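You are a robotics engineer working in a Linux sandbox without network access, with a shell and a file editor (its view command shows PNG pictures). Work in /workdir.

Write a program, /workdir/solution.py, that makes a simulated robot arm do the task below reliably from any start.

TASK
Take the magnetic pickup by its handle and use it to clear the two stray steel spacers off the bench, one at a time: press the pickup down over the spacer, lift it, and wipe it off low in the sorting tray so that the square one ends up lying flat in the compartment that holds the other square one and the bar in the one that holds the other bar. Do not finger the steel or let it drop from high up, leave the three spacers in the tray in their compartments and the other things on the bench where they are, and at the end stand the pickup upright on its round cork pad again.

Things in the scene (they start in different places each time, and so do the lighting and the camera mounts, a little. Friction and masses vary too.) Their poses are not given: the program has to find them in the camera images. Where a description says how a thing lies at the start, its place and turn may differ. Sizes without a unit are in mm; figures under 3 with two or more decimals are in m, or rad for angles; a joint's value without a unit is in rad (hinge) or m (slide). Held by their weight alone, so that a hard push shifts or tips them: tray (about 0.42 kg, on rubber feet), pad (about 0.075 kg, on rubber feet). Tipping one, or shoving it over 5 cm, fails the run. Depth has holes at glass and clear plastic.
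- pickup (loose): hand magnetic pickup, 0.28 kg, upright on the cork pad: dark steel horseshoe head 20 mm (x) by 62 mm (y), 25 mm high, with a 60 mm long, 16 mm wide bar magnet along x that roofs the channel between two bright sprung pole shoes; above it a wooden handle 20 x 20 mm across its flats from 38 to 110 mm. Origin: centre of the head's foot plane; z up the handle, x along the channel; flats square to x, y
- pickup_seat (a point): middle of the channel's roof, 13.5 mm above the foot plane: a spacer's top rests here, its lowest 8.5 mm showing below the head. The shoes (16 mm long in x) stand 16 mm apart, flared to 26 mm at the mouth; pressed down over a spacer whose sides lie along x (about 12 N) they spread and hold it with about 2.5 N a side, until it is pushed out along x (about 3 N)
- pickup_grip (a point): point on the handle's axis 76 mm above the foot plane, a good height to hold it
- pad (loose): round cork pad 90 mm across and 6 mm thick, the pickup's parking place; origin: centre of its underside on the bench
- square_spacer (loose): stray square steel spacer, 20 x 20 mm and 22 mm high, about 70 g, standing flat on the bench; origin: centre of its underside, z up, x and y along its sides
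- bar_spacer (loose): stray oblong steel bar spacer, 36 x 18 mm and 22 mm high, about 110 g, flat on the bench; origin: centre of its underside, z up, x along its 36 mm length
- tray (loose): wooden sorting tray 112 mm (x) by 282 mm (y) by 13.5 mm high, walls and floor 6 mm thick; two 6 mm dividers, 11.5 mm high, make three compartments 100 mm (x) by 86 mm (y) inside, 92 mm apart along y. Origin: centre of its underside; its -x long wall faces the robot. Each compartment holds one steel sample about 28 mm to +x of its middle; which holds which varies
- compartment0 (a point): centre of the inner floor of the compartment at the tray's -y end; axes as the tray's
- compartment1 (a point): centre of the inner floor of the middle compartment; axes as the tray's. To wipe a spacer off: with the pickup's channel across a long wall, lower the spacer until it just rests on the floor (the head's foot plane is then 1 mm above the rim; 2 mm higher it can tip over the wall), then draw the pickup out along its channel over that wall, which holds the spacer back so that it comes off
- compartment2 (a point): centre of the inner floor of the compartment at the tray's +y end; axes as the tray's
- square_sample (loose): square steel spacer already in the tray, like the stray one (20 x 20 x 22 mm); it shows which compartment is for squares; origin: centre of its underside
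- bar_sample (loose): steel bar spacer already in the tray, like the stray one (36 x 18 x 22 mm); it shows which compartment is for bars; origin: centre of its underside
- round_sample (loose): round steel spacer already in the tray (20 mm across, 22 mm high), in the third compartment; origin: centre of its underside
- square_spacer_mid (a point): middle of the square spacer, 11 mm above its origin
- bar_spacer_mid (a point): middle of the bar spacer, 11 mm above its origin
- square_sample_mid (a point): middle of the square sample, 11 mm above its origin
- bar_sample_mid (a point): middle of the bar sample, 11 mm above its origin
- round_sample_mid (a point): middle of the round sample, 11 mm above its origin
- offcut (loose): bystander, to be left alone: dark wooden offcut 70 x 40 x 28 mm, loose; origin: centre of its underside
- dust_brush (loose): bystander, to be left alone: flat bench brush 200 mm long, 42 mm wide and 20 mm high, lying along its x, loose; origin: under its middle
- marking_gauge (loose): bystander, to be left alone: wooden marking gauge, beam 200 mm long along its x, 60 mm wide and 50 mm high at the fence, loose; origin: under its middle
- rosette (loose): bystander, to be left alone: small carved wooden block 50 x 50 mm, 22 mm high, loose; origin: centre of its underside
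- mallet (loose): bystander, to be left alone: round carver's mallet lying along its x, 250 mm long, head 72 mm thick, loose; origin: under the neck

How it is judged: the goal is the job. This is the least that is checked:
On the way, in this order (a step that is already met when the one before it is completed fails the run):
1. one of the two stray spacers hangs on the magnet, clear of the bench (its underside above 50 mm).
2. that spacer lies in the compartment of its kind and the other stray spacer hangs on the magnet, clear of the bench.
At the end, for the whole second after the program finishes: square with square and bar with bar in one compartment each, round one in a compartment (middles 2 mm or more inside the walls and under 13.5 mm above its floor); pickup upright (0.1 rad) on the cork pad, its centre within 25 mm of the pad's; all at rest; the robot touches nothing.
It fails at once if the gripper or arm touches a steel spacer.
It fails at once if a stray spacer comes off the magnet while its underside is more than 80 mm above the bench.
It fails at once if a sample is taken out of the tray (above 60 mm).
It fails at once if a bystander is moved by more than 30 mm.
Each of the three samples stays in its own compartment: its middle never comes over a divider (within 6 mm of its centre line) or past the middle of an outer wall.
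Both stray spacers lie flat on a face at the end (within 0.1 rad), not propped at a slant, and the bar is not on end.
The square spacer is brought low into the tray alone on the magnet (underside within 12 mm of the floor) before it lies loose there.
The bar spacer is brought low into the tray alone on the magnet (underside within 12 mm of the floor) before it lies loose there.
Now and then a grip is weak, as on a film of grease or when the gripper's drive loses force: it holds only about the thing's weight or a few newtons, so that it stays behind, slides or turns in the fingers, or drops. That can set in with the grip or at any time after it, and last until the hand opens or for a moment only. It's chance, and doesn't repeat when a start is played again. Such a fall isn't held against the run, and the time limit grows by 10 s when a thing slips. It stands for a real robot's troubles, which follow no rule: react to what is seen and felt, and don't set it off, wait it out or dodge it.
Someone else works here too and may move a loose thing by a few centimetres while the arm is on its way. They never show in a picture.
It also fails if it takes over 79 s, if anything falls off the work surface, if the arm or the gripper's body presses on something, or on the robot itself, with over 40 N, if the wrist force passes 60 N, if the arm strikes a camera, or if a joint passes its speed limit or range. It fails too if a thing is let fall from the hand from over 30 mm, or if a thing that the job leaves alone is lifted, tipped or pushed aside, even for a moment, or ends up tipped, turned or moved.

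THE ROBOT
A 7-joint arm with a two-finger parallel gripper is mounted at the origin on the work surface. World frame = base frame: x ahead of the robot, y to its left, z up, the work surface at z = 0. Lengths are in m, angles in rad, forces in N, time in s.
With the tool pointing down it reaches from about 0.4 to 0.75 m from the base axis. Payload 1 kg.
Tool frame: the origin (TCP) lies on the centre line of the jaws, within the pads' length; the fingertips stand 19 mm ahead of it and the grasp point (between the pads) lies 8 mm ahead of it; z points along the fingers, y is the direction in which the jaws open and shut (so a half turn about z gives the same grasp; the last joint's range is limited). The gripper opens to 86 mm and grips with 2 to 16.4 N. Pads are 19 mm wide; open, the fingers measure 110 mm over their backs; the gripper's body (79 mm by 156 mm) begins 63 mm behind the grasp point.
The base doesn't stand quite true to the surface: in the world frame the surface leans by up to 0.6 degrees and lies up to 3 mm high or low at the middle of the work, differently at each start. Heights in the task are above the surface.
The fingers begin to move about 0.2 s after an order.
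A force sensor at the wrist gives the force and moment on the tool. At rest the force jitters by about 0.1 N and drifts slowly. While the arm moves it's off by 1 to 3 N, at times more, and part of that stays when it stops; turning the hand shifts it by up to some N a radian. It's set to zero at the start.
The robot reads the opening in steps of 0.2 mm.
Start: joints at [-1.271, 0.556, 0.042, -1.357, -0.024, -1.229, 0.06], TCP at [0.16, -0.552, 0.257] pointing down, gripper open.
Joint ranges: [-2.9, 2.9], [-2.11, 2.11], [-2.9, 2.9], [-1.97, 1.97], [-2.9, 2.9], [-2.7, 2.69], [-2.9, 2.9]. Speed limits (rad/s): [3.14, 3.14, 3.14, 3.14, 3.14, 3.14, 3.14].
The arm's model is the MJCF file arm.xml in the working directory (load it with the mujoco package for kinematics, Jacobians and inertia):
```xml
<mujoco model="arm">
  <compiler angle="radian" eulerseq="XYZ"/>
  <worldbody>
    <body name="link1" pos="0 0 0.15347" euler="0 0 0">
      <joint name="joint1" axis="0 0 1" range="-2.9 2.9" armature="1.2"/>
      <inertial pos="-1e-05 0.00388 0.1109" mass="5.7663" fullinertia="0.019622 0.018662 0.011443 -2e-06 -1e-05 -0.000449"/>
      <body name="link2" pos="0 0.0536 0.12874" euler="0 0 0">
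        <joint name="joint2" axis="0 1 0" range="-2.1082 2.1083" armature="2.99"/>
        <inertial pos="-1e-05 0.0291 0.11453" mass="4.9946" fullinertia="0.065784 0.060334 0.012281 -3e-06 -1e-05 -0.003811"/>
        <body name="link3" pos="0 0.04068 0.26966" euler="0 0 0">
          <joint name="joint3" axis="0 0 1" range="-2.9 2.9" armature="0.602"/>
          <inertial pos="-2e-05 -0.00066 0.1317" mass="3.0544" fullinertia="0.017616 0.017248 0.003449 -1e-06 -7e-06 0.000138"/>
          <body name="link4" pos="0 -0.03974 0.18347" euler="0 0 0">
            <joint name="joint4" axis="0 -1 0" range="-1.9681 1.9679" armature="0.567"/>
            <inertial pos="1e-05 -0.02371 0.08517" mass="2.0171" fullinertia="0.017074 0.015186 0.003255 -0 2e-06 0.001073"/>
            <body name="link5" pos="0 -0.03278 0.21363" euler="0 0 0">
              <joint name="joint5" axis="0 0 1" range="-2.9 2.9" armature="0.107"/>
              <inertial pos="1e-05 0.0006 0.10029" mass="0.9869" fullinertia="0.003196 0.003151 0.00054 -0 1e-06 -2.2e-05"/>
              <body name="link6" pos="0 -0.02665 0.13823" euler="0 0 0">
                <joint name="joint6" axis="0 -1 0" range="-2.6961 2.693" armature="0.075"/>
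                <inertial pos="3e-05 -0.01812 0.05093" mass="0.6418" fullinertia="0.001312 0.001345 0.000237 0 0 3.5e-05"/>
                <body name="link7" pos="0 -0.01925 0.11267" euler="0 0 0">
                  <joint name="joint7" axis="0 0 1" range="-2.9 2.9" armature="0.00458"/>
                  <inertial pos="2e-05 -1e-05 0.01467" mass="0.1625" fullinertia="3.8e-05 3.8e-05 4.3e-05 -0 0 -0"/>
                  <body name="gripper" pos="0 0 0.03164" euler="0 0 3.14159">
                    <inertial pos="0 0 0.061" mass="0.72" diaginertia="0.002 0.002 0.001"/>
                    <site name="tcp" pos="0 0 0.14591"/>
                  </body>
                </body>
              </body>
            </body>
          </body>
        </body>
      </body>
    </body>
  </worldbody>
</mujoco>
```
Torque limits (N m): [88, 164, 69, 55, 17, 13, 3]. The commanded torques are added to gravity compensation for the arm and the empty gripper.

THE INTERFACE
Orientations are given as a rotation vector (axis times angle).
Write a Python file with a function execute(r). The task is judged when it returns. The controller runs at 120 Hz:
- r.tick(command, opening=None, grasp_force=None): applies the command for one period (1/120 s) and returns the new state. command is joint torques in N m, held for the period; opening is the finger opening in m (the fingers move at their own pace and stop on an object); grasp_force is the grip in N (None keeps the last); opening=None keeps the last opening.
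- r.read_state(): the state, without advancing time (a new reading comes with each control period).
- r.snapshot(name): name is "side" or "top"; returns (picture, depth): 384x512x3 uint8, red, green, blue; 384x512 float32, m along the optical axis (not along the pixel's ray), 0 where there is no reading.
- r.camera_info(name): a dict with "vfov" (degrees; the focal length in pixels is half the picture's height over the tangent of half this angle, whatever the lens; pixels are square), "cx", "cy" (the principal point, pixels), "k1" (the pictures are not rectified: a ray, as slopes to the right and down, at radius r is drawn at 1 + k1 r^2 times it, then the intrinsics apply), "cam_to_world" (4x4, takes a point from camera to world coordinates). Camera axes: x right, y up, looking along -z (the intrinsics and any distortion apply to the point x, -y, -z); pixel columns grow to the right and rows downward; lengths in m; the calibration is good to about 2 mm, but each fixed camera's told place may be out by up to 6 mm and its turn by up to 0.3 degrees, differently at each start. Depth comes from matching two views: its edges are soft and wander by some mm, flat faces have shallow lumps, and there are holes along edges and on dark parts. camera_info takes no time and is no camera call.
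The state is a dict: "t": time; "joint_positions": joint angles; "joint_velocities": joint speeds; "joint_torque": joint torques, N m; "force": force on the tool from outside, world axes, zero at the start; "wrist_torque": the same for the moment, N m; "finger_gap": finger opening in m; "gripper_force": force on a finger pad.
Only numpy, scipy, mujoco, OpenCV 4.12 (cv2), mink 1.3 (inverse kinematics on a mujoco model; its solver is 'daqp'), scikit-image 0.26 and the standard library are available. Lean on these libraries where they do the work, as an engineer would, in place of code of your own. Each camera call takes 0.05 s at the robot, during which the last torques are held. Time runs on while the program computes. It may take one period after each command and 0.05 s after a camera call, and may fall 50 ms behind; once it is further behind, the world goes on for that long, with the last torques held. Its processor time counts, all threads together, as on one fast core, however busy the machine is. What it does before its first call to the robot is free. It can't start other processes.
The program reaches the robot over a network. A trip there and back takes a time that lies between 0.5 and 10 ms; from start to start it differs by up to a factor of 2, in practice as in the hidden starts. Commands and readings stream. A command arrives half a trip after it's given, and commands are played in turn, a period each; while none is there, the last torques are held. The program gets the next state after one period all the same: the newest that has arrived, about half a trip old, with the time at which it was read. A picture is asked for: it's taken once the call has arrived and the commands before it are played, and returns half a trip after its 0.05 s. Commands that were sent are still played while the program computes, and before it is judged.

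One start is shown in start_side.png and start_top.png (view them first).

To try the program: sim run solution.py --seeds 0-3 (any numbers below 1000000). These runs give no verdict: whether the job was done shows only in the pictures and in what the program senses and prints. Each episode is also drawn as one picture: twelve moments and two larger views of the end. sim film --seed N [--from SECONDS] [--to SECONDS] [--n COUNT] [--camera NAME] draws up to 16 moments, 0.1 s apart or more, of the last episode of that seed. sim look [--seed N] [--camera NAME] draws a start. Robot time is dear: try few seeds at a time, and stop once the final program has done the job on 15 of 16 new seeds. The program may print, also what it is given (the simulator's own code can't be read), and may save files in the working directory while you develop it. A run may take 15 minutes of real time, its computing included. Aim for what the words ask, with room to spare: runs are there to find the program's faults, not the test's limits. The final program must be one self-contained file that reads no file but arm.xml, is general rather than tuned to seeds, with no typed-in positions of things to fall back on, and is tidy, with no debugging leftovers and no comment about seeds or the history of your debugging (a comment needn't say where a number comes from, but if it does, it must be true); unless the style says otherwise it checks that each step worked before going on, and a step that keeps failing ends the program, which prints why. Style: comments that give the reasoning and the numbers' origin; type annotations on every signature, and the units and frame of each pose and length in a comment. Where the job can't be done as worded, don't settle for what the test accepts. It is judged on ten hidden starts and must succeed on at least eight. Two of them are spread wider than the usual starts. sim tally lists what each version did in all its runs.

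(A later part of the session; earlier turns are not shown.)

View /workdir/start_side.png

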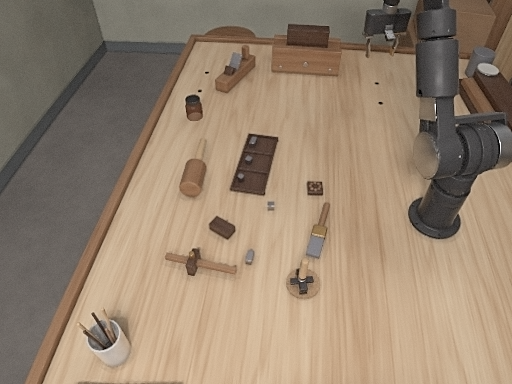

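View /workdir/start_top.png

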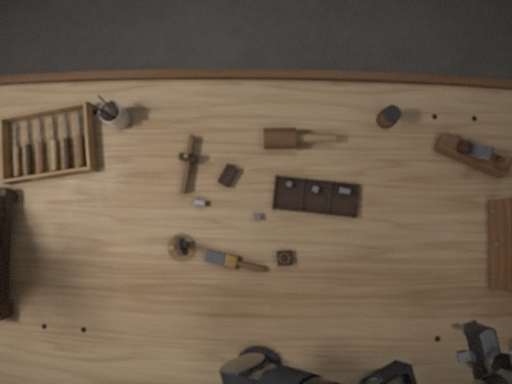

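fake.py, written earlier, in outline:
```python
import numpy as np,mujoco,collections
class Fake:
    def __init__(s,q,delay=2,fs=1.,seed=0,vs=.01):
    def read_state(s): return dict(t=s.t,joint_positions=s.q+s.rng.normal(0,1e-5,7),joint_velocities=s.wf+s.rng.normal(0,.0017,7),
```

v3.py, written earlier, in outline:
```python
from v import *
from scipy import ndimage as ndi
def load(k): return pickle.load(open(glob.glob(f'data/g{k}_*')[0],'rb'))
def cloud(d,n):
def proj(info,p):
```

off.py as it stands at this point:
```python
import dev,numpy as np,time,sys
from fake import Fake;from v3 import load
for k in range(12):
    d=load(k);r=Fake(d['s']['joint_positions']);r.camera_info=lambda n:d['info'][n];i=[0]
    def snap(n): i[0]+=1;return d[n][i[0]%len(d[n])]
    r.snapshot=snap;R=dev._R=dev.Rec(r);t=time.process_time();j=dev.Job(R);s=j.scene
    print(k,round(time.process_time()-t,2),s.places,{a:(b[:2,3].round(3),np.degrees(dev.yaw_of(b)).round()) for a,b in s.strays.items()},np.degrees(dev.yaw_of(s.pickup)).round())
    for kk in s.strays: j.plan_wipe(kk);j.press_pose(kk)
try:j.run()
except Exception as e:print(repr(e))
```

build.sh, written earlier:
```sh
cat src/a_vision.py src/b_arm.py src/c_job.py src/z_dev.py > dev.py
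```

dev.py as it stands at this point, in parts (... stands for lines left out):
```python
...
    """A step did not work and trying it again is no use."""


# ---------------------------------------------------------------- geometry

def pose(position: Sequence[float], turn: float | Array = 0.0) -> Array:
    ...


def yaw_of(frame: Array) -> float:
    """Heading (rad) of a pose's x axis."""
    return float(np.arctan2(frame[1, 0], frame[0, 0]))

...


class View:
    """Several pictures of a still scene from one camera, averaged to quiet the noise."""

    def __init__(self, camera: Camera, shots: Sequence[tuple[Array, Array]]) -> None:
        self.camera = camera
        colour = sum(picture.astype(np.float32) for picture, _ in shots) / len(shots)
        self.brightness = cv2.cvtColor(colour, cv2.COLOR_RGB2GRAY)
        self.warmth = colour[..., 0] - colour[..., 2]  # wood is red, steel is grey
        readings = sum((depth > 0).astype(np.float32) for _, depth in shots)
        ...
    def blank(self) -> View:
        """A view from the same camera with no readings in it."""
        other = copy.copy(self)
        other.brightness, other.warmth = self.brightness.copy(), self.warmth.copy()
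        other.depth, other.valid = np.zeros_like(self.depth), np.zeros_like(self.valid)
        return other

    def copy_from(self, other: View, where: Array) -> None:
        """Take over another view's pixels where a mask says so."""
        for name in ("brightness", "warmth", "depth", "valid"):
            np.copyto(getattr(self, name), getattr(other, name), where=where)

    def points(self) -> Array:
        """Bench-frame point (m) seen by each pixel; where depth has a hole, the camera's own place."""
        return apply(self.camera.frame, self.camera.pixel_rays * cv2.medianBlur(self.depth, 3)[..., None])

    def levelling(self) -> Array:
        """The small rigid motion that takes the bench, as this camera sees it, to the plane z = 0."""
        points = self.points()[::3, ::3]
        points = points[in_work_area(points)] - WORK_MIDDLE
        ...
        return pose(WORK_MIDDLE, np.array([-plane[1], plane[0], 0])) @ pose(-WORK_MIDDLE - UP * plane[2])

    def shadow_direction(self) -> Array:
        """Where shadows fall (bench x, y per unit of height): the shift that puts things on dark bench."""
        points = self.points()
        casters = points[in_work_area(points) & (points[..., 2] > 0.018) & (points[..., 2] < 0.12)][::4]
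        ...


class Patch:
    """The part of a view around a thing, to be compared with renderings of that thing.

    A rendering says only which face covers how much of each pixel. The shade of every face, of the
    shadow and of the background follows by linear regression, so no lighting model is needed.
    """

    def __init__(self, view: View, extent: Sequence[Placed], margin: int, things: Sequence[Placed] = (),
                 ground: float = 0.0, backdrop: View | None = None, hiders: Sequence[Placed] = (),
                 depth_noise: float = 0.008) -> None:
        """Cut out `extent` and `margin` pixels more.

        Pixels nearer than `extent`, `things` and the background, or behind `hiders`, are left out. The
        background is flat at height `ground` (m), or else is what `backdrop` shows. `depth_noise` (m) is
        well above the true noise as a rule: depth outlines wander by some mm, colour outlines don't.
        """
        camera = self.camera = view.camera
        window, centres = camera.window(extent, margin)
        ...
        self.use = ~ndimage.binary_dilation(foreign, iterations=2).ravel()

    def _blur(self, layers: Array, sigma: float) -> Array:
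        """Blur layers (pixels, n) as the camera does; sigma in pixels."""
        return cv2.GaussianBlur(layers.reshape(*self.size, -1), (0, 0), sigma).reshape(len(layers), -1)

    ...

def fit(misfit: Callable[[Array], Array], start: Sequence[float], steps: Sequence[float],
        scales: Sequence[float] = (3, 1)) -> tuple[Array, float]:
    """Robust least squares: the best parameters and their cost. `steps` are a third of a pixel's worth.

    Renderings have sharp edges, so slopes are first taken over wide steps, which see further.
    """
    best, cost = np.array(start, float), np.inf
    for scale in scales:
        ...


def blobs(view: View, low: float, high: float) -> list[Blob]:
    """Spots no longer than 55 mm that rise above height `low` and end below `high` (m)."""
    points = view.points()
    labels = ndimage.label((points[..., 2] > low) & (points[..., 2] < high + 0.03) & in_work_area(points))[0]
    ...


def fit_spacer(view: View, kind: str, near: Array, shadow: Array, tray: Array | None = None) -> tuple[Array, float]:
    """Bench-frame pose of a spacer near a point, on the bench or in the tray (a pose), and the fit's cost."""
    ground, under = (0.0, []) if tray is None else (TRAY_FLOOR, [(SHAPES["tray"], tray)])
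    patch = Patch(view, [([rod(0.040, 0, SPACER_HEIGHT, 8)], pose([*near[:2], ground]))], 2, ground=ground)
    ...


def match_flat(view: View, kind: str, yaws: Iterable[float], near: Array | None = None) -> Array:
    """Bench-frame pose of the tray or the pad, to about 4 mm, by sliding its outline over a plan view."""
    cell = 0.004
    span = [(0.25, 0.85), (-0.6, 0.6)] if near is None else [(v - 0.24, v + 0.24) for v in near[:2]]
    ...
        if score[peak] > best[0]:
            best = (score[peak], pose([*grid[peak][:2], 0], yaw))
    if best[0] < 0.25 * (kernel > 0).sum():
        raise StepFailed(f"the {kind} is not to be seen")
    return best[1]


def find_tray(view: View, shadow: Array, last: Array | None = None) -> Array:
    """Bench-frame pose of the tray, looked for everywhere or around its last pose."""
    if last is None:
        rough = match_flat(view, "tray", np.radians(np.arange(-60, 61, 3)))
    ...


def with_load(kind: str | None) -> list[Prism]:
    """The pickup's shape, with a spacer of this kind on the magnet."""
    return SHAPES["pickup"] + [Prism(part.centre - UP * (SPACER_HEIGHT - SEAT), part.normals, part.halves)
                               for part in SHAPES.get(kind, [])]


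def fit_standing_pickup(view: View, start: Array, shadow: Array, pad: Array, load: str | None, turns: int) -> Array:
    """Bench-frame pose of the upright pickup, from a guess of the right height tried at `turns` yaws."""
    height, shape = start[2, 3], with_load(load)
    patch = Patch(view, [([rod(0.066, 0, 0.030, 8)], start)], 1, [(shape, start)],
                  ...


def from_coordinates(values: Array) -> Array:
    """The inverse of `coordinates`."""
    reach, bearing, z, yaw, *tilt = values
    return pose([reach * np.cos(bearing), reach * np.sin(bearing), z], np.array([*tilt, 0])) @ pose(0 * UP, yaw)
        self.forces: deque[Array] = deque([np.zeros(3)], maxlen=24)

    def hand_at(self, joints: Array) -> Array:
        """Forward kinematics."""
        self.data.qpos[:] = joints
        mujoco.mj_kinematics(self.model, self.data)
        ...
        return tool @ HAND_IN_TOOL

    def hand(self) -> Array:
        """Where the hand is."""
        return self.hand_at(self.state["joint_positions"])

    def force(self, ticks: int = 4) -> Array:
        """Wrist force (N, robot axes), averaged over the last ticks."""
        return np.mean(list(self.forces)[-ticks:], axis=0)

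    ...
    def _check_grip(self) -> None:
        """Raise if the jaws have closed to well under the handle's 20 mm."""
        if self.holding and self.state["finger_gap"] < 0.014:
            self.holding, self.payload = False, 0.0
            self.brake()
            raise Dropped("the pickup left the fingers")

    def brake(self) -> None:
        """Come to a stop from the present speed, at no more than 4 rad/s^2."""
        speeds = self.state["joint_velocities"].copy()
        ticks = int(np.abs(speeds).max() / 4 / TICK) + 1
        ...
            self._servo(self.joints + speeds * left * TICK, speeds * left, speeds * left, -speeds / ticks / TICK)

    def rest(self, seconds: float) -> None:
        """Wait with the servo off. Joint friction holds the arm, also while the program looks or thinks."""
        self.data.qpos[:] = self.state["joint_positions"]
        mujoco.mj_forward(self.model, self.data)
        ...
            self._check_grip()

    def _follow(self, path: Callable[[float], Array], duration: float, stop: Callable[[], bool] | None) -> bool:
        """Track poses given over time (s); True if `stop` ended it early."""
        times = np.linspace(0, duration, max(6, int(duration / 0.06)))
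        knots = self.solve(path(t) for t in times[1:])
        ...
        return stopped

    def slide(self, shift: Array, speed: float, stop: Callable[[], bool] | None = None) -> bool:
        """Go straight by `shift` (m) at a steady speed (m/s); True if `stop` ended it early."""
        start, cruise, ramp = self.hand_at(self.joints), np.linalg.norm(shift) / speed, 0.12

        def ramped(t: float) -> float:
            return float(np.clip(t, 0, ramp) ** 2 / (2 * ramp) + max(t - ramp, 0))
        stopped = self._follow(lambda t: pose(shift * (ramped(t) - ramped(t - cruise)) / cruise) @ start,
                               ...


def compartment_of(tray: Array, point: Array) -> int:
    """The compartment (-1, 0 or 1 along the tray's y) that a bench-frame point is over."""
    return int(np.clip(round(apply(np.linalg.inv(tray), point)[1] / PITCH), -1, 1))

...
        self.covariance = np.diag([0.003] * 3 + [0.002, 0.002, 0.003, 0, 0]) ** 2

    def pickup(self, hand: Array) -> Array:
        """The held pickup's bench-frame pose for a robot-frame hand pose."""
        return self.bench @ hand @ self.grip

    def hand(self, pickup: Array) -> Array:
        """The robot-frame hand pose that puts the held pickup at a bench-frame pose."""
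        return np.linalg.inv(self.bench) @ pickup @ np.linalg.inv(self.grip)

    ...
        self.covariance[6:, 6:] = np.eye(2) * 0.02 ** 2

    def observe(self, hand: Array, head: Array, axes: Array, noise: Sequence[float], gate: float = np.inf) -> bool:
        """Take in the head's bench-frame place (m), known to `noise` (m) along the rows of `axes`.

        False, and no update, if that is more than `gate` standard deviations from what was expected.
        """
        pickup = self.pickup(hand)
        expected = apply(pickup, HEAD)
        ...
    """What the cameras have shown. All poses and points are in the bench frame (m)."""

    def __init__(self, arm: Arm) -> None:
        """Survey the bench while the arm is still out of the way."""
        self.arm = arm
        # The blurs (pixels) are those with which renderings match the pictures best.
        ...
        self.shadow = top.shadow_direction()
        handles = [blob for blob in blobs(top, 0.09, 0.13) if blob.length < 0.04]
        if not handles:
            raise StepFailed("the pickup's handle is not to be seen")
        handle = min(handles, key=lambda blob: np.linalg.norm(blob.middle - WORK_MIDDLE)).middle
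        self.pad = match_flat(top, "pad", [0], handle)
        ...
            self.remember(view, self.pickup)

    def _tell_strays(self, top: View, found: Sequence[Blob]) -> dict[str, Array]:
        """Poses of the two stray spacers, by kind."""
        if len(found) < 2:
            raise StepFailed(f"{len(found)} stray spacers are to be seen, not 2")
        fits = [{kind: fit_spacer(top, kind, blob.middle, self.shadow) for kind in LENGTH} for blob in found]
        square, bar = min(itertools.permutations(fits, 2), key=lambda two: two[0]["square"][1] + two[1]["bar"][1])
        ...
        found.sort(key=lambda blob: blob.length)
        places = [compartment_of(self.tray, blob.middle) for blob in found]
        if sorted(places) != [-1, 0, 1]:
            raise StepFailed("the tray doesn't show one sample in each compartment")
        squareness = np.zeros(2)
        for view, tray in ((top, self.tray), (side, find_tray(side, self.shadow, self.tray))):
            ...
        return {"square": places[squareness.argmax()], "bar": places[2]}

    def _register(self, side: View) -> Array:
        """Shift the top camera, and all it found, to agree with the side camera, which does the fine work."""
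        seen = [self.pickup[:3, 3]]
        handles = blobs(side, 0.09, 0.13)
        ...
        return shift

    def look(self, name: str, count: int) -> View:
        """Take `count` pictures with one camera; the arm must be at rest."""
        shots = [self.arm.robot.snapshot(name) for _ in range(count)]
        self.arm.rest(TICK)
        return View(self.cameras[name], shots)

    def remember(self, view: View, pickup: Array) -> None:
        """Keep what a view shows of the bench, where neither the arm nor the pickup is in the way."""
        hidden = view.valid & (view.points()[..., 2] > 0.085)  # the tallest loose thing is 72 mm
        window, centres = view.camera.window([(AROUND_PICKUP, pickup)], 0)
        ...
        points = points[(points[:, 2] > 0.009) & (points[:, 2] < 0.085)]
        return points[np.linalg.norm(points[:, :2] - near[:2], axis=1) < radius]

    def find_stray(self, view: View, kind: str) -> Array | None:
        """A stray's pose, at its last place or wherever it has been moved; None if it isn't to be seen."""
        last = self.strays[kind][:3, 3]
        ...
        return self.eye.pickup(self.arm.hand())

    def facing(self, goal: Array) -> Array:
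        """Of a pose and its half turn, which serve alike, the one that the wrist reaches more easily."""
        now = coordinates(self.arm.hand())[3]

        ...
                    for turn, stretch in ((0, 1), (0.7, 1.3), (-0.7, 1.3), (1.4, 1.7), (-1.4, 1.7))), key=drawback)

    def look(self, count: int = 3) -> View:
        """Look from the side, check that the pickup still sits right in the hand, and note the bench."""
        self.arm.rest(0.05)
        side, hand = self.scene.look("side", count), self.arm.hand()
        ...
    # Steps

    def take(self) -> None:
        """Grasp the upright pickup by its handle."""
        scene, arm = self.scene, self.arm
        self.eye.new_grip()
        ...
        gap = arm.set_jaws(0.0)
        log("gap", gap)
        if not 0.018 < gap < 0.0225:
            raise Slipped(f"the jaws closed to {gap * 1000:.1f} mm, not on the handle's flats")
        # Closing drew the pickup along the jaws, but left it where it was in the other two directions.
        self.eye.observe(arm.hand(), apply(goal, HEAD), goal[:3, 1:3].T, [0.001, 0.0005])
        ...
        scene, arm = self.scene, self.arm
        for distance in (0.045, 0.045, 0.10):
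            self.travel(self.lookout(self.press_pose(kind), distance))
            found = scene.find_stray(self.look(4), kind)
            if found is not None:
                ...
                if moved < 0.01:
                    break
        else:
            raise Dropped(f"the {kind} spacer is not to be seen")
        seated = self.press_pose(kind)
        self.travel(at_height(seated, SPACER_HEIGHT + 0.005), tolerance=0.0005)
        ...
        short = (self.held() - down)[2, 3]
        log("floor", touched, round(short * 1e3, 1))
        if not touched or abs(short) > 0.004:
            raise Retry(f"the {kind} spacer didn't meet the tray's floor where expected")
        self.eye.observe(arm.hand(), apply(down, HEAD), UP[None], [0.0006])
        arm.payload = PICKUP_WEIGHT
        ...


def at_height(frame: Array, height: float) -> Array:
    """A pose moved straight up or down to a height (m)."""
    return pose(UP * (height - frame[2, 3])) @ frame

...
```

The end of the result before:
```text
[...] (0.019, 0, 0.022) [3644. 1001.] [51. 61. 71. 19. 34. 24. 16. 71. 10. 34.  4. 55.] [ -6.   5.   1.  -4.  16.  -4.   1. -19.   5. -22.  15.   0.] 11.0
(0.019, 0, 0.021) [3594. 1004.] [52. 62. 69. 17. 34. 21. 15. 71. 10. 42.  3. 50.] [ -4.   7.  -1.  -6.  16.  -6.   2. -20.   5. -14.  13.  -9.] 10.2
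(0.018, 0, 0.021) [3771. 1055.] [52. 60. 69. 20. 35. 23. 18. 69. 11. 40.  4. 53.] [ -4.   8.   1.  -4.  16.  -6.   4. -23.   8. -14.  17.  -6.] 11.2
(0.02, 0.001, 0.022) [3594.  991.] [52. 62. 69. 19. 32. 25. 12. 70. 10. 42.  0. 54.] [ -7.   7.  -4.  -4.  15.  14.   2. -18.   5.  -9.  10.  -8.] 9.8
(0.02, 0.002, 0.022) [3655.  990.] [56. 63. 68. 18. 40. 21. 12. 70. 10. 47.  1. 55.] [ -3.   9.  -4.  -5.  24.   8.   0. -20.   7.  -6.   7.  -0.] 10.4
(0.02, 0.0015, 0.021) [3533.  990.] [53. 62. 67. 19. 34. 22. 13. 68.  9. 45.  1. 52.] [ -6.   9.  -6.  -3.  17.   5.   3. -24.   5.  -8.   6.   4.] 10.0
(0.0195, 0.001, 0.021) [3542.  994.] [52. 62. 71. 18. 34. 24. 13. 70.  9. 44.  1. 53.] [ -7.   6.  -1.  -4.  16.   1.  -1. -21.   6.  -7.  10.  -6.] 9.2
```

```bash
cd /workdir; cat > solution.py <<'E'
"""Clear two stray steel spacers into a sorting tray with a hand magnetic pickup.

The spacers are some 7 pixels wide and the pickup's mouth forgives about 3 mm, which is less than the
cameras' calibration error. So things are located by fitting renderings of their known shapes to the
pictures, the calibration is corrected by watching the pickup in the hand, and every height at which
something touches is found by force. Each target is looked at again just before it is used, in case it
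has been moved, and each step is checked afterwards.

Units are m, rad, N and s. Poses are 4x4 matrices. The frames are
  robot: the arm's base frame;
  bench: nearly the same, but with the bench's surface at z = 0, as the side camera sees it;
  hand:  fixed to the gripper, where the pickup's own frame is when it is held as intended.
"""
from __future__ import annotations

import copy
import itertools
from collections import deque
from dataclasses import dataclass
from typing import Any, Callable, Iterable, Sequence

import cv2
import mink
import mujoco
import numpy as np
from scipy import interpolate, ndimage, optimize
from scipy.spatial import cKDTree
from scipy.spatial.transform import Rotation

Array = np.ndarray
UP = np.array([0.0, 0.0, 1.0])


class GiveUp(Exception):
    """The job can't go on."""


class Retry(Exception):
    """A step didn't work, but can be tried again."""


class Slipped(Retry):
    """The pickup is still between the fingers, but the grip is weak or has shifted."""


class Lost(Retry):
    """The pickup is neither in the hand nor standing where it was thought to be."""


# ---------------------------------------------------------------- geometry

def pose(position: Sequence[float] | Array, turn: float | Array = 0.0) -> Array:
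    """Pose from a position (m) and a yaw or a rotation vector (rad)."""
    out = np.eye(4)
    out[:3, :3] = cv2.Rodrigues(UP * turn if np.isscalar(turn) else np.asarray(turn, float))[0]
    out[:3, 3] = position
    return out


def apply(frame: Array, points: Sequence[Any] | Array) -> Array:
    """Points (..., 3) given in `frame`, expressed in that frame's parent (m)."""
    return np.asarray(points) @ frame[:3, :3].T + frame[:3, 3]


def at_height(frame: Array, height: float) -> Array:
    """A pose moved straight up or down to a height (m)."""
    return pose(UP * (height - frame[2, 3])) @ frame


def yaw_of(frame: Array) -> float:
    """Heading (rad) of a pose's x axis."""
    return float(np.arctan2(frame[1, 0], frame[0, 0]))


def tilt_of(frame: Array) -> Array:
    """The level rotation vector (rad) that takes the vertical to a pose's z axis."""
    axis = np.cross(UP, frame[:3, 2])
    return axis * np.arccos(np.clip(frame[2, 2], -1, 1)) / max(np.linalg.norm(axis), 1e-9)


def wrap(angle: float, period: float) -> float:
    """The equivalent of an angle within half a period of zero (rad)."""
    return (angle + period / 2) % period - period / 2


def apart(points: Array, place: Array) -> Array:
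    """Level distance (m) of points (..., 3) from a place in the same frame."""
    return np.linalg.norm(points[..., :2] - place[:2], axis=-1)


@dataclass(frozen=True)
class Prism:
    """Upright convex part of a thing: the overlap of slabs about a centre (m, in the thing's frame)."""
    centre: Array
    normals: Array
    halves: Array

    def corners(self) -> Array:
        """Corners (8, 3) of the box around the part (m, in the thing's frame)."""
        extent = [self.halves[np.abs(self.normals[:, axis]).argmax()] for axis in range(3)]
        return self.centre + np.array(list(itertools.product((-1, 1), repeat=3))) * extent

    def distance(self, points: Array) -> Array:
        """How far (m) points (n, 3) in the thing's frame lie outside the part; negative inside."""
        return (np.abs((points - self.centre) @ self.normals.T) - self.halves).max(-1)


def box(size_x: float, size_y: float, low: float, high: float, x: float = 0.0, y: float = 0.0) -> Prism:
    """Box between two heights, centred on (x, y); all in m."""
    return Prism(np.array([x, y, (low + high) / 2]), np.eye(3), np.array([size_x, size_y, high - low]) / 2)


def rod(across: float, low: float, high: float, sides: int) -> Prism:
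    """Regular prism, `across` its flats, between two heights; all in m."""
    turns = np.arange(sides // 2) * 2 * np.pi / sides
    normals = np.vstack([np.c_[np.cos(turns), np.sin(turns), 0 * turns], UP])
    return Prism(np.array([0, 0, (low + high) / 2]), normals, np.r_[0 * turns + across, high - low] / 2)


def block(length: float, width: float) -> Prism:
    """A spacer (m), with 1 mm taken off its upright edges, which look rounded in the pictures."""
    plain = box(length, width, 0, SPACER_HEIGHT)
    diagonals = np.array([[1, 1, 0], [1, -1, 0]]) / np.sqrt(2)
    return Prism(plain.centre, np.vstack([plain.normals, diagonals]),
                 np.r_[plain.halves, np.abs(diagonals) @ plain.halves - 0.001])


# Sizes (m) from the task's description.
SPACER_HEIGHT = 0.022
LENGTH = {"square": 0.020, "bar": 0.036}  # along the channel
SEAT = 0.0135  # the channel's roof above the foot plane
HANGS = SPACER_HEIGHT - SEAT  # how much of a held spacer shows below the foot plane
HANDLE_TOP = 0.110
GRIP_HEIGHT = 0.076
PAD_TOP = 0.006
TRAY_FLOOR, TRAY_RIM = 0.006, 0.0135
PITCH = 0.092  # between compartments
WALL = 0.050  # from a compartment's middle to the inside of a long wall
# Yoke, legs and magnet; the sizes that the task doesn't give were measured in pictures.
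HEAD_PARTS = [box(0.020, 0.061, 0.016, 0.0255), box(0.020, 0.008, 0, 0.016, y=0.0265),
              box(0.020, 0.008, 0, 0.016, y=-0.0265), box(0.059, 0.016, SEAT, 0.0215)]
SHAPES = {
    "square": [block(0.020, 0.020)],
    "bar": [block(0.036, 0.018)],
    "round": [rod(0.020, 0, SPACER_HEIGHT, 12)],
    "pad": [rod(0.090, 0, PAD_TOP, 20)],
    "tray": [box(0.112, 0.282, 0, TRAY_RIM)],
    "pickup": [*HEAD_PARTS, rod(0.020, 0.0255, 0.040, 8), rod(0.020, 0.040, HANDLE_TOP, 8)],
}
Placed = tuple[Sequence[Prism], Array]  # a shape and its pose in the bench frame


def with_load(kind: str | None) -> list[Prism]:
    """The pickup's shape, with a spacer of this kind on the magnet."""
    return SHAPES["pickup"] + [Prism(part.centre - UP * HANGS, part.normals, part.halves)
                               for part in SHAPES.get(kind, [])]


def trace(things: Iterable[Placed], origins: Array, rays: Array) -> tuple[Array, Array, int]:
    """Cast bench-frame rays (3, n or 1) from origins (3, 1 or n).

    Returns each ray's length to its first hit, the face it hits (0 for none), and the number of faces.
    """
    nearest = np.full(max(rays.shape[1], origins.shape[1]), np.inf, np.float32)
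    face = np.zeros(len(nearest), np.intp)
    count = 1
    for shape, frame in things:
        for part in shape:
            normals = (part.normals @ frame[:3, :3].T).astype(np.float32)
            slope = 1 / (normals @ rays + 1e-9)
            middle = normals @ (apply(frame, part.centre).astype(np.float32)[:, None] - origins) * slope
            half = np.abs(slope) * part.halves[:, None].astype(np.float32)
            entries = middle - half
            entry = entries.max(0)
            hit = np.flatnonzero((entry < (middle + half).min(0)) & (entry < nearest))
            nearest[hit] = entry[hit]
            face[hit] = count + entries[:, hit].argmax(0)
            count += len(normals)
    return nearest, face, count


def clearance(boxes: Iterable[Prism], frame: Array, points: Array) -> float:
    """Sideways room (m) between boxes at an upright pose and those points (n, 3) that reach up to them."""
    local = apply(np.linalg.inv(frame), points)
    room = 0.1
    for part in boxes:
        high = local[local[:, 2] > part.centre[2] - part.halves[2] - 0.004]  # twice the depth noise
        room = (np.abs(high - part.centre) - part.halves)[:, :2].max(1).min(initial=room)
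    return float(room)


# ---------------------------------------------------------------- cameras

WORK_MIDDLE = np.array([0.55, 0.0, 0.0])  # m, the middle of the arm's reach; small turns are taken about it
MOVED_AT_MOST = 0.08  # m, ample for "a few centimetres"


def in_work_area(points: Array) -> Array:
    """Which points (..., 3; m, bench frame) lie within a generous margin of the arm's reach."""
    reach = np.hypot(points[..., 0], points[..., 1])
    return (reach > 0.28) & (reach < 0.88) & (points[..., 0] > 0.2) & (np.abs(points[..., 1]) < 0.62)


class Camera:
    """A fixed camera: its lens, its blur (pixels) and its pose `frame` (camera to bench, once levelled)."""

    def __init__(self, name: str, info: dict[str, Any], blur: float) -> None:
        self.name, self.blur = name, blur
        self.frame = np.array(info["cam_to_world"], float)
        focal = 192 / np.tan(np.radians(info["vfov"]) / 2)
        self.matrix = np.array([[focal, 0, info["cx"]], [0, focal, info["cy"]], [0, 0, 1]])
        self.distortion = np.array([info["k1"], 0, 0, 0])
        self.pixel_rays = self.unproject(np.dstack(np.meshgrid(np.arange(512.0), np.arange(384.0))))

    def unproject(self, pixels: Array) -> Array:
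        """Camera-frame rays (..., 3), of unit depth, through pixels (..., 2)."""
        slopes = cv2.undistortPoints(pixels.reshape(-1, 1, 2), self.matrix, self.distortion)[:, 0]
        return np.c_[slopes * [1, -1], -np.ones(len(slopes))].reshape(*pixels.shape[:-1], 3)

    def project(self, points: Array) -> Array:
        """Pixels (n, 2) of bench-frame points (..., 3; m)."""
        local = apply(np.linalg.inv(self.frame), points).reshape(-1, 3) * [1, -1, -1]
        slopes = local[:, :2] / local[:, 2:]
        slopes *= 1 + self.distortion[0] * (slopes ** 2).sum(1, keepdims=True)
        return slopes * self.matrix[0, 0] + self.matrix[:2, 2]

    def window(self, thing: Placed, margin: int) -> tuple[slice, slice]:
        """The rows and columns that hold a thing and `margin` pixels more."""
        pixels = self.project(apply(thing[1], [part.corners() for part in thing[0]]))
        left, top = np.clip(pixels.min(0).astype(int) - margin, 0, [500, 372])
        right, bottom = np.clip(pixels.max(0).astype(int) + margin + 2, 12, [512, 384])
        return np.s_[top:bottom, left:right]

    def render(self, thing: Placed) -> tuple[tuple[slice, slice], Array]:
        """A thing's window, and its depth (m) there; infinite where it isn't."""
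        window = self.window(thing, 2)
        rays = self.pixel_rays[window] @ self.frame[:3, :3].T
        return window, trace([thing], self.frame[:3, 3:], rays.reshape(-1, 3).T)[0].reshape(rays.shape[:2])


class View:
    """Several pictures of a still scene from one camera, averaged to quiet the noise."""

    def __init__(self, camera: Camera, shots: Sequence[tuple[Array, Array]]) -> None:
        self.camera = camera
        colour = sum(picture.astype(np.float32) for picture, _ in shots) / len(shots)
        self.brightness = cv2.cvtColor(colour, cv2.COLOR_RGB2GRAY)
        self.warmth = colour[..., 0] - colour[..., 2]  # wood is red, steel is grey
        readings = sum((depth > 0).astype(np.float32) for _, depth in shots)
        self.valid = readings > 0
        self.depth = sum(depth for _, depth in shots) / np.maximum(readings, 1)

    def blank(self) -> View:
        """A copy without the depth readings."""
        other = copy.copy(self)
        other.brightness, other.warmth = self.brightness.copy(), self.warmth.copy()
        other.depth, other.valid = np.zeros_like(self.depth), np.zeros_like(self.valid)
        return other

    def copy_from(self, other: View, where: Array) -> None:
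        """Take over another view's pixels where a mask says so."""
        for name in ("brightness", "warmth", "depth", "valid"):
            np.copyto(getattr(self, name), getattr(other, name), where=where)

    def points(self) -> Array:
        """Bench-frame point (m) seen by each pixel; where depth has a hole, the camera's own place."""
        return apply(self.camera.frame, self.camera.pixel_rays * cv2.medianBlur(self.depth, 3)[..., None])

    def levelling(self) -> Array:
        """The small rigid motion that takes the bench, as this camera sees it, to the plane z = 0."""
        points = self.points()[::3, ::3]
        points = points[in_work_area(points)] - WORK_MIDDLE
        terms = np.c_[points[:, :2], np.ones(len(points))]
        plane = np.zeros(3)
        for band in (0.025, 0.010, 0.005, 0.004, 0.004):  # m; narrows until only bare bench is left
            near = np.abs(points[:, 2] - terms @ plane) < band
            plane = np.linalg.lstsq(terms[near], points[near, 2], rcond=None)[0]
        return pose(WORK_MIDDLE, np.array([-plane[1], plane[0], 0])) @ pose(-WORK_MIDDLE - UP * plane[2])

    def shadow_direction(self) -> Array:
        """Where shadows fall (bench x, y per unit of height): the shift that puts things on dark bench."""
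        points = self.points()
        casters = points[in_work_area(points) & (points[..., 2] > 0.018) & (points[..., 2] < 0.12)][::4]
        usual = cv2.medianBlur(self.brightness.astype(np.uint8), 31)
        darkness = np.clip(1 - self.brightness / np.maximum(usual, 1), 0, 0.3)
        darkness[ndimage.binary_dilation(points[..., 2] > 0.005)] = 0

        def score(shift: Array) -> float:
            pixels = self.camera.project(np.c_[casters[:, :2] + casters[:, 2:] * shift, 0 * casters[:, 2]])
            return float(ndimage.map_coordinates(darkness, pixels.T[::-1], order=0).sum())
        steps = np.linspace(-1.0, 1.0, 15)
        # The winner is about 1.4 times as long as the shadows that fits to single things find.
        return 0.7 * max((np.array(shift) for shift in itertools.product(steps, steps)), key=score)

    def evidence(self, thing: Placed) -> tuple[int, int]:
        """How many pixels show a thing where it is said to be, and how many see through it."""
        window, depth = self.camera.render(thing)
        inner = ndimage.binary_erosion(np.isfinite(depth)) & self.valid[window]  # depth edges are soft
        height = apply(self.camera.frame, self.camera.pixel_rays[window][inner] * depth[inner, None])[:, 2]
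        error = (self.depth[window] - depth)[inner][height > 0.015]  # lower parts look like the bench
        return int((np.abs(error) <= 0.009).sum()), int((error > 0.009).sum())

    def shows(self, thing: Placed) -> bool:
        """Whether a thing is clearly to be seen where it is said to be."""
        shown, through = self.evidence(thing)
        return shown > max(6, 1.5 * through)


class Patch:
    """The part of a view around a thing, to be compared with renderings of that thing.

    A rendering says only which face covers how much of each pixel. The shade of every face, of the
    shadow and of the background follows by linear regression, so no lighting model is needed.
    """

    def __init__(self, view: View, extent: Placed, margin: int, others: Sequence[Placed] = (),
                 ground: float = 0.0, backdrop: View | None = None, hiders: Sequence[Placed] = (),
                 depth_noise: float = 0.004) -> None:
        """Cut out `extent` and `margin` pixels more.

        Pixels that are nearer than `extent`, `others` and the background, or that `hiders` cover, are
        left out. The background is flat at height `ground` (m), or else is what `backdrop` shows.
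        `depth_noise` (m) sets how much depth counts; its outlines wander, while those of colour don't.
        """
        camera = self.camera = view.camera
        window = camera.window(extent, margin)
        centres = np.dstack(np.mgrid[window][::-1]).astype(float)
        self.size, self.depth_noise = centres.shape[:2], depth_noise
        # Rays per pixel, on a skew lattice so that no edge lines up with them; fewer in large patches.
        self.count, skew = (13, 5) if centres[..., 0].size < 900 else (5, 2)
        index = np.arange(self.count)
        offsets = (np.c_[index, index * skew % self.count] + 0.5) / self.count - 0.5
        rays = camera.unproject(centres[:, :, None] + offsets).reshape(-1, 3)
        self.rays = (camera.frame[:3, :3] @ rays.T).astype(np.float32)
        self.pixel = np.repeat(np.arange(centres[..., 0].size), self.count)
        self.origin = camera.frame[:3, 3:].astype(np.float32)
        self.ground_depth = (np.float32(ground) - self.origin[2]) / self.rays[2]
        self.ground_points = self.origin + self.rays * self.ground_depth
        self.brightness, self.warmth = view.brightness[window].ravel(), view.warmth[window].ravel()
        self.depth, self.valid = view.depth[window].ravel(), view.valid[window].ravel()
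        self.textures = (centres - centres.mean((0, 1))).reshape(-1, 2) / 20
        if backdrop is not None:
            known = np.repeat(backdrop.valid[window].ravel(), self.count)
            self.ground_depth[known] = np.repeat(backdrop.depth[window].ravel(), self.count)[known]
            self.textures = np.c_[self.textures, backdrop.brightness[window].ravel() / 100,
                                  backdrop.warmth[window].ravel() / 50]
        expected = np.minimum(trace([extent, *others], self.origin, self.rays)[0], self.ground_depth)
        expected = ndimage.minimum_filter(expected.reshape(*self.size, -1).min(2), 7)
        foreign = ndimage.binary_opening(view.valid[window] & (view.depth[window] < expected - 0.009))
        foreign |= trace(hiders, self.origin, self.rays)[1].reshape(*self.size, -1).any(2)
        self.use = ~ndimage.binary_dilation(foreign, iterations=2).ravel()
        if (self.use & self.valid).sum() < 30:
            raise Retry("the camera's view is blocked")

    def blur(self, layers: Array, sigma: float) -> Array:
        """Blur layers (pixels, n) as the camera does; sigma in pixels."""
        return cv2.GaussianBlur(layers.reshape(*self.size, -1), (0, 0), sigma).reshape(len(layers), -1)

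    def misfit(self, thing: Placed, shadow: Array | None = None, under: Sequence[Placed] = (),
               plain: bool = False) -> Array:
        """Residuals, in units of their usual size, between the patch and a thing placed so.

        `under` are flat things beneath it, which have a shade of their own. A `plain` thing has only one.
        """
        depth, face, count = trace([thing], self.origin, self.rays)
        missed = face == 0
        if plain:
            face[~missed] = 1
        face[missed & (trace(under, self.origin, self.rays)[1] > 0)] = count
        if shadow is not None:
            to_light = np.array([[-shadow[0]], [-shadow[1]], [1]], np.float32)
            face[missed & (trace([thing], self.ground_points, to_light)[1] > 0)] = count + 1
        cover = np.bincount(self.pixel * (count + 2) + face, minlength=len(self.use) * (count + 2))
        cover = cover.reshape(-1, count + 2).astype(np.float32) / self.count
        background = cover[:, [0, -2, -1]].sum(1, keepdims=True)
        soft_shade = self.blur(1 - background + cover[:, -1:], 2.0) * background
        layers = np.hstack([cover[:, cover.any(0)], soft_shade, self.textures.astype(np.float32) * background])
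        residuals = []
        # In the pictures colour is more blurred than brightness, by a pixel or so.
        for seen, sigma in ((self.brightness, self.camera.blur), (self.warmth, np.hypot(self.camera.blur, 1.2))):
            terms = self.blur(layers, sigma)[self.use].astype(float)
            seen = seen[self.use] - seen.mean()
            shades = np.linalg.solve(terms.T @ terms + 0.02 * np.eye(terms.shape[1]), terms.T @ seen)
            residuals.append((terms @ shades - seen) / 5)  # wood grain makes about 5 grey levels
        depth = np.minimum(depth, self.ground_depth).reshape(-1, self.count).mean(1, keepdims=True)
        error = (self.blur(depth, 0.7)[:, 0] - self.depth)[self.use & self.valid]
        return np.concatenate([*residuals, error / self.depth_noise])


def fit(misfit: Callable[[Array], Array], start: Sequence[float] | Array, steps: Sequence[float],
        scales: Sequence[float] = (3, 1)) -> tuple[Array, float]:
    """Robust least squares: the best parameters and their cost. `steps` are a third of a pixel's worth.

    Renderings have sharp edges, so slopes are first taken over wide steps, which see further.
    """
    best, cost = np.array(start, float), np.inf
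    for scale in scales:
        def residual(x: Array, origin: Array = best, unit: Array = np.array(steps) * scale) -> Array:
            return misfit(origin + x * unit)

        def jacobian(x: Array) -> Array:
            return np.transpose([residual(x + d / 2) - residual(x - d / 2) for d in np.eye(len(x))])
        result = optimize.least_squares(residual, 0 * best, jacobian, loss="soft_l1", f_scale=1.5, x_scale=2.0,
                                        max_nfev=7, xtol=0.03, ftol=3e-4)
        best, cost = best + result.x * steps * scale, float(result.cost)
    return best, cost


# ---------------------------------------------------------------- finding things

@dataclass
class Blob:
    """A small raised spot: its middle, its length and the height of its top (m, bench frame)."""
    middle: Array
    length: float
    top: float
    warmth: float  # as a share of the bench's


def blobs(view: View, low: float, high: float) -> list[Blob]:
    """Spots no longer than 55 mm that rise above height `low` and end below `high` (m)."""
    points = view.points()
    area, height = in_work_area(points), points[..., 2]
    labels = ndimage.label(area & (height > low) & (height < high + 0.03))[0]
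    warmth = view.warmth / np.maximum(view.brightness, 1)
    warmth /= np.median(warmth[area & (np.abs(height) < 0.003)])
    found = []
    for number, window in enumerate(ndimage.find_objects(labels), 1):
        inside = labels[window] == number
        spot = points[window][inside]
        length = max(cv2.minAreaRect(spot[:, :2].astype(np.float32))[1])
        if len(spot) >= 8 and spot[:, 2].max() < high and length < 0.055:
            found.append(Blob(spot.mean(0), length, float(np.percentile(spot[:, 2], 85)),
                              float(np.median(warmth[window][inside]))))
    return found


def steel_blobs(view: View) -> list[Blob]:
    """Spots as high as a spacer on the bench or in the tray, and greyer than the bench."""
    return [blob for blob in blobs(view, 0.0165, 0.036) if blob.warmth < 1.0]


def handle_blobs(view: View, near: Array) -> list[Blob]:
    """Spots like the top of the upright pickup's handle, those nearest a bench-frame point first."""
    found = [blob for blob in blobs(view, 0.09, 0.135) if blob.length < 0.045 and blob.top > 0.1]
    return sorted(found, key=lambda blob: apart(blob.middle, near))


def fit_spacer(view: View, kind: str, near: Array, shadow: Array, tray: Array | None = None) -> tuple[Array, float]:
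    """Bench-frame pose of a spacer near a point, on the bench or in the tray (a pose), and the fit's cost."""
    ground, under = (0.0, []) if tray is None else (TRAY_FLOOR, [(SHAPES["tray"], tray)])
    patch = Patch(view, ([rod(0.040, 0, SPACER_HEIGHT, 8)], pose([*near[:2], ground])), 2,
                  ground=ground, depth_noise=0.008)

    def misfit(x: Array) -> Array:
        return patch.misfit((SHAPES[kind], pose([x[0], x[1], ground], x[2])), x[3:], under)
    steps = [0.001, 0.001, 0.08, 0.08, 0.08]  # x, y, yaw and the shadow, which a near lamp makes vary
    yaws = np.radians({"square": (0, 30, 60), "bar": (0, 45, 90, 135), "round": (0,)}[kind])
    x = min((fit(misfit, [*near[:2], yaw, *shadow], steps, (2,)) for yaw in yaws), key=lambda result: result[1])[0]
    x, cost = fit(misfit, x, steps, (1,))
    return pose([x[0], x[1], ground], x[2]), cost


def match_flat(view: View, kind: str, yaws: Iterable[float], near: Array | None = None) -> Array:
    """Bench-frame pose of the tray or the pad, to about 4 mm, by sliding its outline over a plan view."""
    cell = 0.004  # m
    span = [(0.25, 0.85), (-0.62, 0.62)] if near is None else [(v - 0.24, v + 0.24) for v in near[:2]]
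    grid = np.dstack(np.meshgrid(*(np.arange(*ends, cell) for ends in span), [0.007], indexing="ij"))
    pixels = view.camera.project(grid).T[::-1]
    height, brightness = (ndimage.map_coordinates(image, pixels, order=1, cval=1).reshape(grid.shape[:2])
                          for image in (view.points()[..., 2], view.brightness))
    # Cells vote from -1 (bench) to 1 (the thing); those under something taller abstain.
    if kind == "tray":  # dark wood, about half as bright as the bench
        votes = (0.68 - brightness / np.median(brightness[height < 0.003])) / 0.15
        votes = np.where(height < 0.017, np.minimum(votes, height / 0.002), 0)
    else:  # cork is close to the bench in colour, so only its height tells
        votes = np.where(height < 0.011, height / PAD_TOP * 2 - 1, 0)
    part = SHAPES[kind][0]
    outline = Prism(0 * UP, part.normals[:-1], part.halves[:-1])
    offsets = np.dstack(np.meshgrid(*[np.arange(-42, 43) * cell] * 2, 0, indexing="ij"))
    best, found = 0.2, None  # a fifth of the thing's area must be seen, net of votes against
    for yaw in yaws:
        outside = outline.distance(offsets @ pose(UP, yaw)[:3, :3])
        kernel = np.where(outside < 0, 1.0, np.where(outside < 0.012, -1.0, 0.0))  # the thing, ringed by bench
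        score = cv2.filter2D(votes.clip(-1, 1), -1, kernel, borderType=cv2.BORDER_CONSTANT) / (outside < 0).sum()
        if near is not None:
            score[apart(grid, near) > MOVED_AT_MOST] = -np.inf
        if score.max() > best:
            best, found = score.max(), pose([*grid.reshape(-1, 3)[score.argmax(), :2], 0], yaw)
    if found is None:
        raise Retry(f"the {kind} is not to be seen")
    return found


def find_tray(view: View, shadow: Array, last: Array | None = None) -> Array:
    """Bench-frame pose of the tray, looked for everywhere or around its last pose."""
    if last is None:
        rough = match_flat(view, "tray", np.radians(np.arange(-60, 61, 3)))
    else:
        rough = match_flat(view, "tray", yaw_of(last) + np.radians(np.arange(-30, 31, 3)), last[:3, 3])
    patch = Patch(view, (SHAPES["tray"], rough), 5, depth_noise=np.inf)  # a solid box is right in outline only
    x = fit(lambda x: patch.misfit((SHAPES["tray"], pose([x[0], x[1], 0], x[2])), shadow, plain=True),
            [*rough[:2, 3], yaw_of(rough)], [0.001, 0.001, 0.01])[0]
    return pose([x[0], x[1], 0], x[2])


def fit_standing_pickup(view: View, start: Array, shadow: Array, pad: Array, turns: int) -> Array:
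    """Bench-frame pose of the upright pickup, from a guess of the right height tried at `turns` yaws."""
    height = start[2, 3]
    patch = Patch(view, ([rod(0.066, 0, 0.030, 8)], start), 1, [(SHAPES["pickup"], start)],
                  ground=PAD_TOP if apart(start[:3, 3], pad[:3, 3]) < 0.04 else 0.0)

    def misfit(x: Array) -> Array:
        return patch.misfit((SHAPES["pickup"], pose([x[0], x[1], height], x[2])), shadow, [(SHAPES["pad"], pad)])
    steps = [0.001, 0.001, 0.04]
    yaws = yaw_of(start) + np.arange(turns) * np.pi / turns
    x = min((fit(misfit, [*start[:2, 3], yaw], steps, (3,)) for yaw in yaws), key=lambda result: result[1])[0]
    x = fit(misfit, x, steps, (1,))[0]
    return pose([x[0], x[1], height], x[2])


def fit_fallen_pickup(views: Sequence[View], backdrops: Sequence[View], near: Array, shape: list[Prism]) -> Array:
    """Bench-frame pose of the pickup, however it lies near a point, from what wasn't there before."""
    clouds = []
    for view, backdrop in zip(views, backdrops):
        points = view.points()
        fresh = (points[..., 2] > 0.009) & (points[..., 2] < 0.135) & (apart(points, near) < 0.22)
        fresh &= ~backdrop.valid | (view.depth < backdrop.depth - 0.007)
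        labels = ndimage.label(ndimage.binary_opening(fresh))[0]
        largest = labels == np.bincount(labels.ravel(), minlength=2)[1:].argmax() + 1
        clouds.append(points[ndimage.binary_erosion(largest)])  # without the soft rim
    cloud = np.vstack(clouds)
    if len(cloud) < 60:
        raise Lost("the pickup is not to be seen")
    cloud = cloud[::len(cloud) // 250 + 1]
    middle = UP * 0.035  # about where the middle of its visible surface lies

    def nudged(frame: Array, x: Array) -> Array:
        return frame @ pose(middle + x[:3], x[3:]) @ pose(-middle)

    def to_cloud(start: Array) -> tuple[Array, float]:
        def distances(x: Array) -> Array:
            local = apply(np.linalg.inv(nudged(start, x)), cloud)
            return np.min([part.distance(local) for part in shape], axis=0) / 0.002
        x, cost = fit(distances, np.zeros(6), [0.001] * 3 + [0.03] * 3, (4, 1))
        return nudged(start, x), cost
    along = np.linalg.svd(cloud - cloud.mean(0), full_matrices=False)[2][0]
    starts = [pose(cloud.mean(0), Rotation.align_vectors(axis, UP)[0].as_rotvec()) @ pose(-middle, roll)
              for axis in (along, -along, UP) for roll in np.radians((0, 45, 90, 135))]
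    rough = min((to_cloud(start) for start in starts), key=lambda result: result[1])[0]
    # Yoke and magnet are much alike in depth, so the pictures choose between two quarter turns.
    patches = [Patch(view, ([rod(0.066, -0.01, HANDLE_TOP, 8)], rough), 0, backdrop=backdrop)
               for view, backdrop in zip(views, backdrops)]

    def to_pictures(start: Array) -> tuple[Array, float]:
        x, cost = fit(lambda x: np.concatenate([patch.misfit((shape, nudged(start, x))) for patch in patches]),
                      np.zeros(6), [0.001] * 3 + [0.03] * 3, (2,))
        return nudged(start, x), cost
    found = min((to_pictures(rough @ pose(0 * UP, roll)) for roll in (0, np.pi / 2)), key=lambda result: result[1])[0]
    if not all(view.shows((shape, found)) for view in views):
        raise Lost("nothing to be seen matches the pickup")
    return found


# ---------------------------------------------------------------- the arm

TICK = 1 / 120  # s
FIRM_GRIP = 16.4  # N, all there is: the press goes through the pads' friction
JAWS_OPEN = 0.060  # m, 20 mm of room on each side of the handle
# The jaws close along the channel, so that the pads' faces and not their friction take the moment of a
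# wipe. The grasp point lies 8 mm ahead of the tool frame's origin.
HAND_IN_TOOL = np.array([[0, 1, 0, 0], [1, 0, 0, 0], [0, 0, -1, GRIP_HEIGHT + 0.008], [0, 0, 0, 1]], float)


def swivel(reach: float) -> float:
    """Joint 3 (rad) for a reach (m). Inside 0.45 m the elbow meets its stop unless it swings out."""
    return -0.75 * (max(0.52 - reach, 0) / 0.13) ** 1.5


def coordinates(hand: Array) -> Array:
    """A pose as reach (m), bearing, height (m), yaw and two components of tilt (rad), about the base."""
    x, y, z = hand[:3, 3]
    tilt, bearing = tilt_of(hand), np.arctan2(y, x)
    centre = bearing - np.pi / 2  # the yaw at which joint 7 is in the middle of its range
    yaw = centre + wrap(yaw_of(pose(UP, -tilt) @ hand) - centre, 2 * np.pi)
    return np.array([np.hypot(x, y), bearing, z, yaw, *tilt[:2]])


def from_coordinates(values: Sequence[float] | Array) -> Array:
    """The inverse of `coordinates`."""
    reach, bearing, z, yaw, *tilt = values
    return pose([reach * np.cos(bearing), reach * np.sin(bearing), z], np.array([*tilt, 0.0])) @ pose(0 * UP, yaw)


class Arm:
    """Torque servo and paths. All poses are of the hand, in the robot frame."""

    # Tuned on a model of this arm with elastic joints and up to 25 ms of delay; stiffer gains ring.
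    STIFFNESS = np.array([720, 1200, 360, 360, 72, 48, 5.0])  # N m/rad
    DAMPING = np.array([40, 80, 19, 18, 3.1, 2.1, 0.12])  # N m s/rad
    # Estimated from the torques that the arm needs to move slowly.
    FRICTION = np.array([4.0, 11, 4.2, 3.4, 1.1, 0.72, 0.24])  # N m
    VISCOSITY = np.array([2.3, 4, 1, 1, 0.5, 0.5, 0.09])  # N m s/rad

    def __init__(self, robot: Any) -> None:
        self.robot = robot
        self.model = mujoco.MjModel.from_xml_path("arm.xml")
        self.model.opt.gravity[:] = 0  # the robot adds its own gravity compensation
        self.model.opt.disableflags |= mujoco.mjtDisableBit.mjDSBL_CONSTRAINT
        self.data = mujoco.MjData(self.model)
        self.solver = mink.Configuration(self.model)
        self.reach_task = mink.FrameTask("tcp", "site", position_cost=1.0, orientation_cost=0.3)
        self.posture_task = mink.PostureTask(self.model, [0, 0, 0.003, 0, 0, 0, 0])
        self.limits = [mink.ConfigurationLimit(self.model, min_distance_from_limits=0.04)]
        self.state = robot.read_state()
        self.joints = self.state["joint_positions"].copy()  # rad, the servo's set point
        self.estimate, self.estimate_time = self.joints.copy(), self.state["t"]
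        self.integral, self.friction = np.zeros(7), self.FRICTION.copy()
        self.opening, self.grip_force = JAWS_OPEN, FIRM_GRIP
        self.holding = False
        self.payload = 0.0  # N
        self.unloaded_force: Array | None = None  # N; while set, the servo also bears what is felt beyond it
        self.forces: deque[Array] = deque([np.zeros(3)], maxlen=24)
        self.grip_forces: deque[float] = deque([0.0], maxlen=4)

    def hand_at(self, joints: Array) -> Array:
        """Forward kinematics."""
        self.data.qpos[:] = joints
        mujoco.mj_kinematics(self.model, self.data)
        tool = pose(self.data.site_xpos[0])
        tool[:3, :3] = self.data.site_xmat[0].reshape(3, 3)
        return tool @ HAND_IN_TOOL

    def hand(self) -> Array:
        """Where the hand is."""
        return self.hand_at(self.state["joint_positions"])

    def force(self, ticks: int = 4) -> Array:
        """Wrist force (N, robot axes), averaged over the last ticks."""
        return np.mean(list(self.forces)[-ticks:], axis=0)

    def tare(self) -> Array:
        """Wrist force (N, robot axes) at rest. Its zero shifts with every move, so it is taken afresh."""
        self.rest(0.12)
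        return self.force(12)

    def weak(self) -> bool:
        """Whether the fingers hold something with much less force than was ordered."""
        return self.holding and max(self.grip_forces) < 0.6 * self.grip_force

    def _solve(self, hands: Iterable[Array]) -> Array:
        """Joint angles (rad) along a run of poses, from the set point on."""
        self.solver.update(self.joints)
        path = [self.joints]
        for hand in hands:
            self.reach_task.set_target(mink.SE3.from_matrix(hand @ np.linalg.inv(HAND_IN_TOOL)))
            self.posture_task.set_target(np.eye(7)[2] * swivel(np.hypot(*hand[:2, 3])))
            for _ in range(4):
                step = mink.solve_ik(self.solver, [self.reach_task, self.posture_task], 1.0, "daqp",
                                     damping=2e-5, limits=self.limits)
                self.solver.integrate_inplace(step, 1.0)
            if np.linalg.norm(self.reach_task.compute_error(self.solver) * [1, 1, 1, 0.2, 0.2, 0.2]) > 0.003:
                raise Retry(f"the place {hand[:3, 3].round(3)} is out of the arm's reach")
            path.append(self.solver.q.copy())
        return np.array(path)

    def _send(self, torque: Array) -> None:
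        """One tick, with what it takes to bear the load on the hand added to `torque` (N m)."""
        load = -UP * self.payload
        if self.unloaded_force is not None:
            load += 0.8 * (self.force(6) - self.unloaded_force)  # less than all of it, to stay stable
        origin = self.hand()[:3, 3]
        mujoco.mj_comPos(self.model, self.data)
        jacobian = np.zeros((3, 7))
        mujoco.mj_jac(self.model, self.data, jacobian, None, origin, self.model.body("gripper").id)
        self.state = self.robot.tick(torque - load @ jacobian, self.opening, self.grip_force)
        self.forces.append(self.state["force"])
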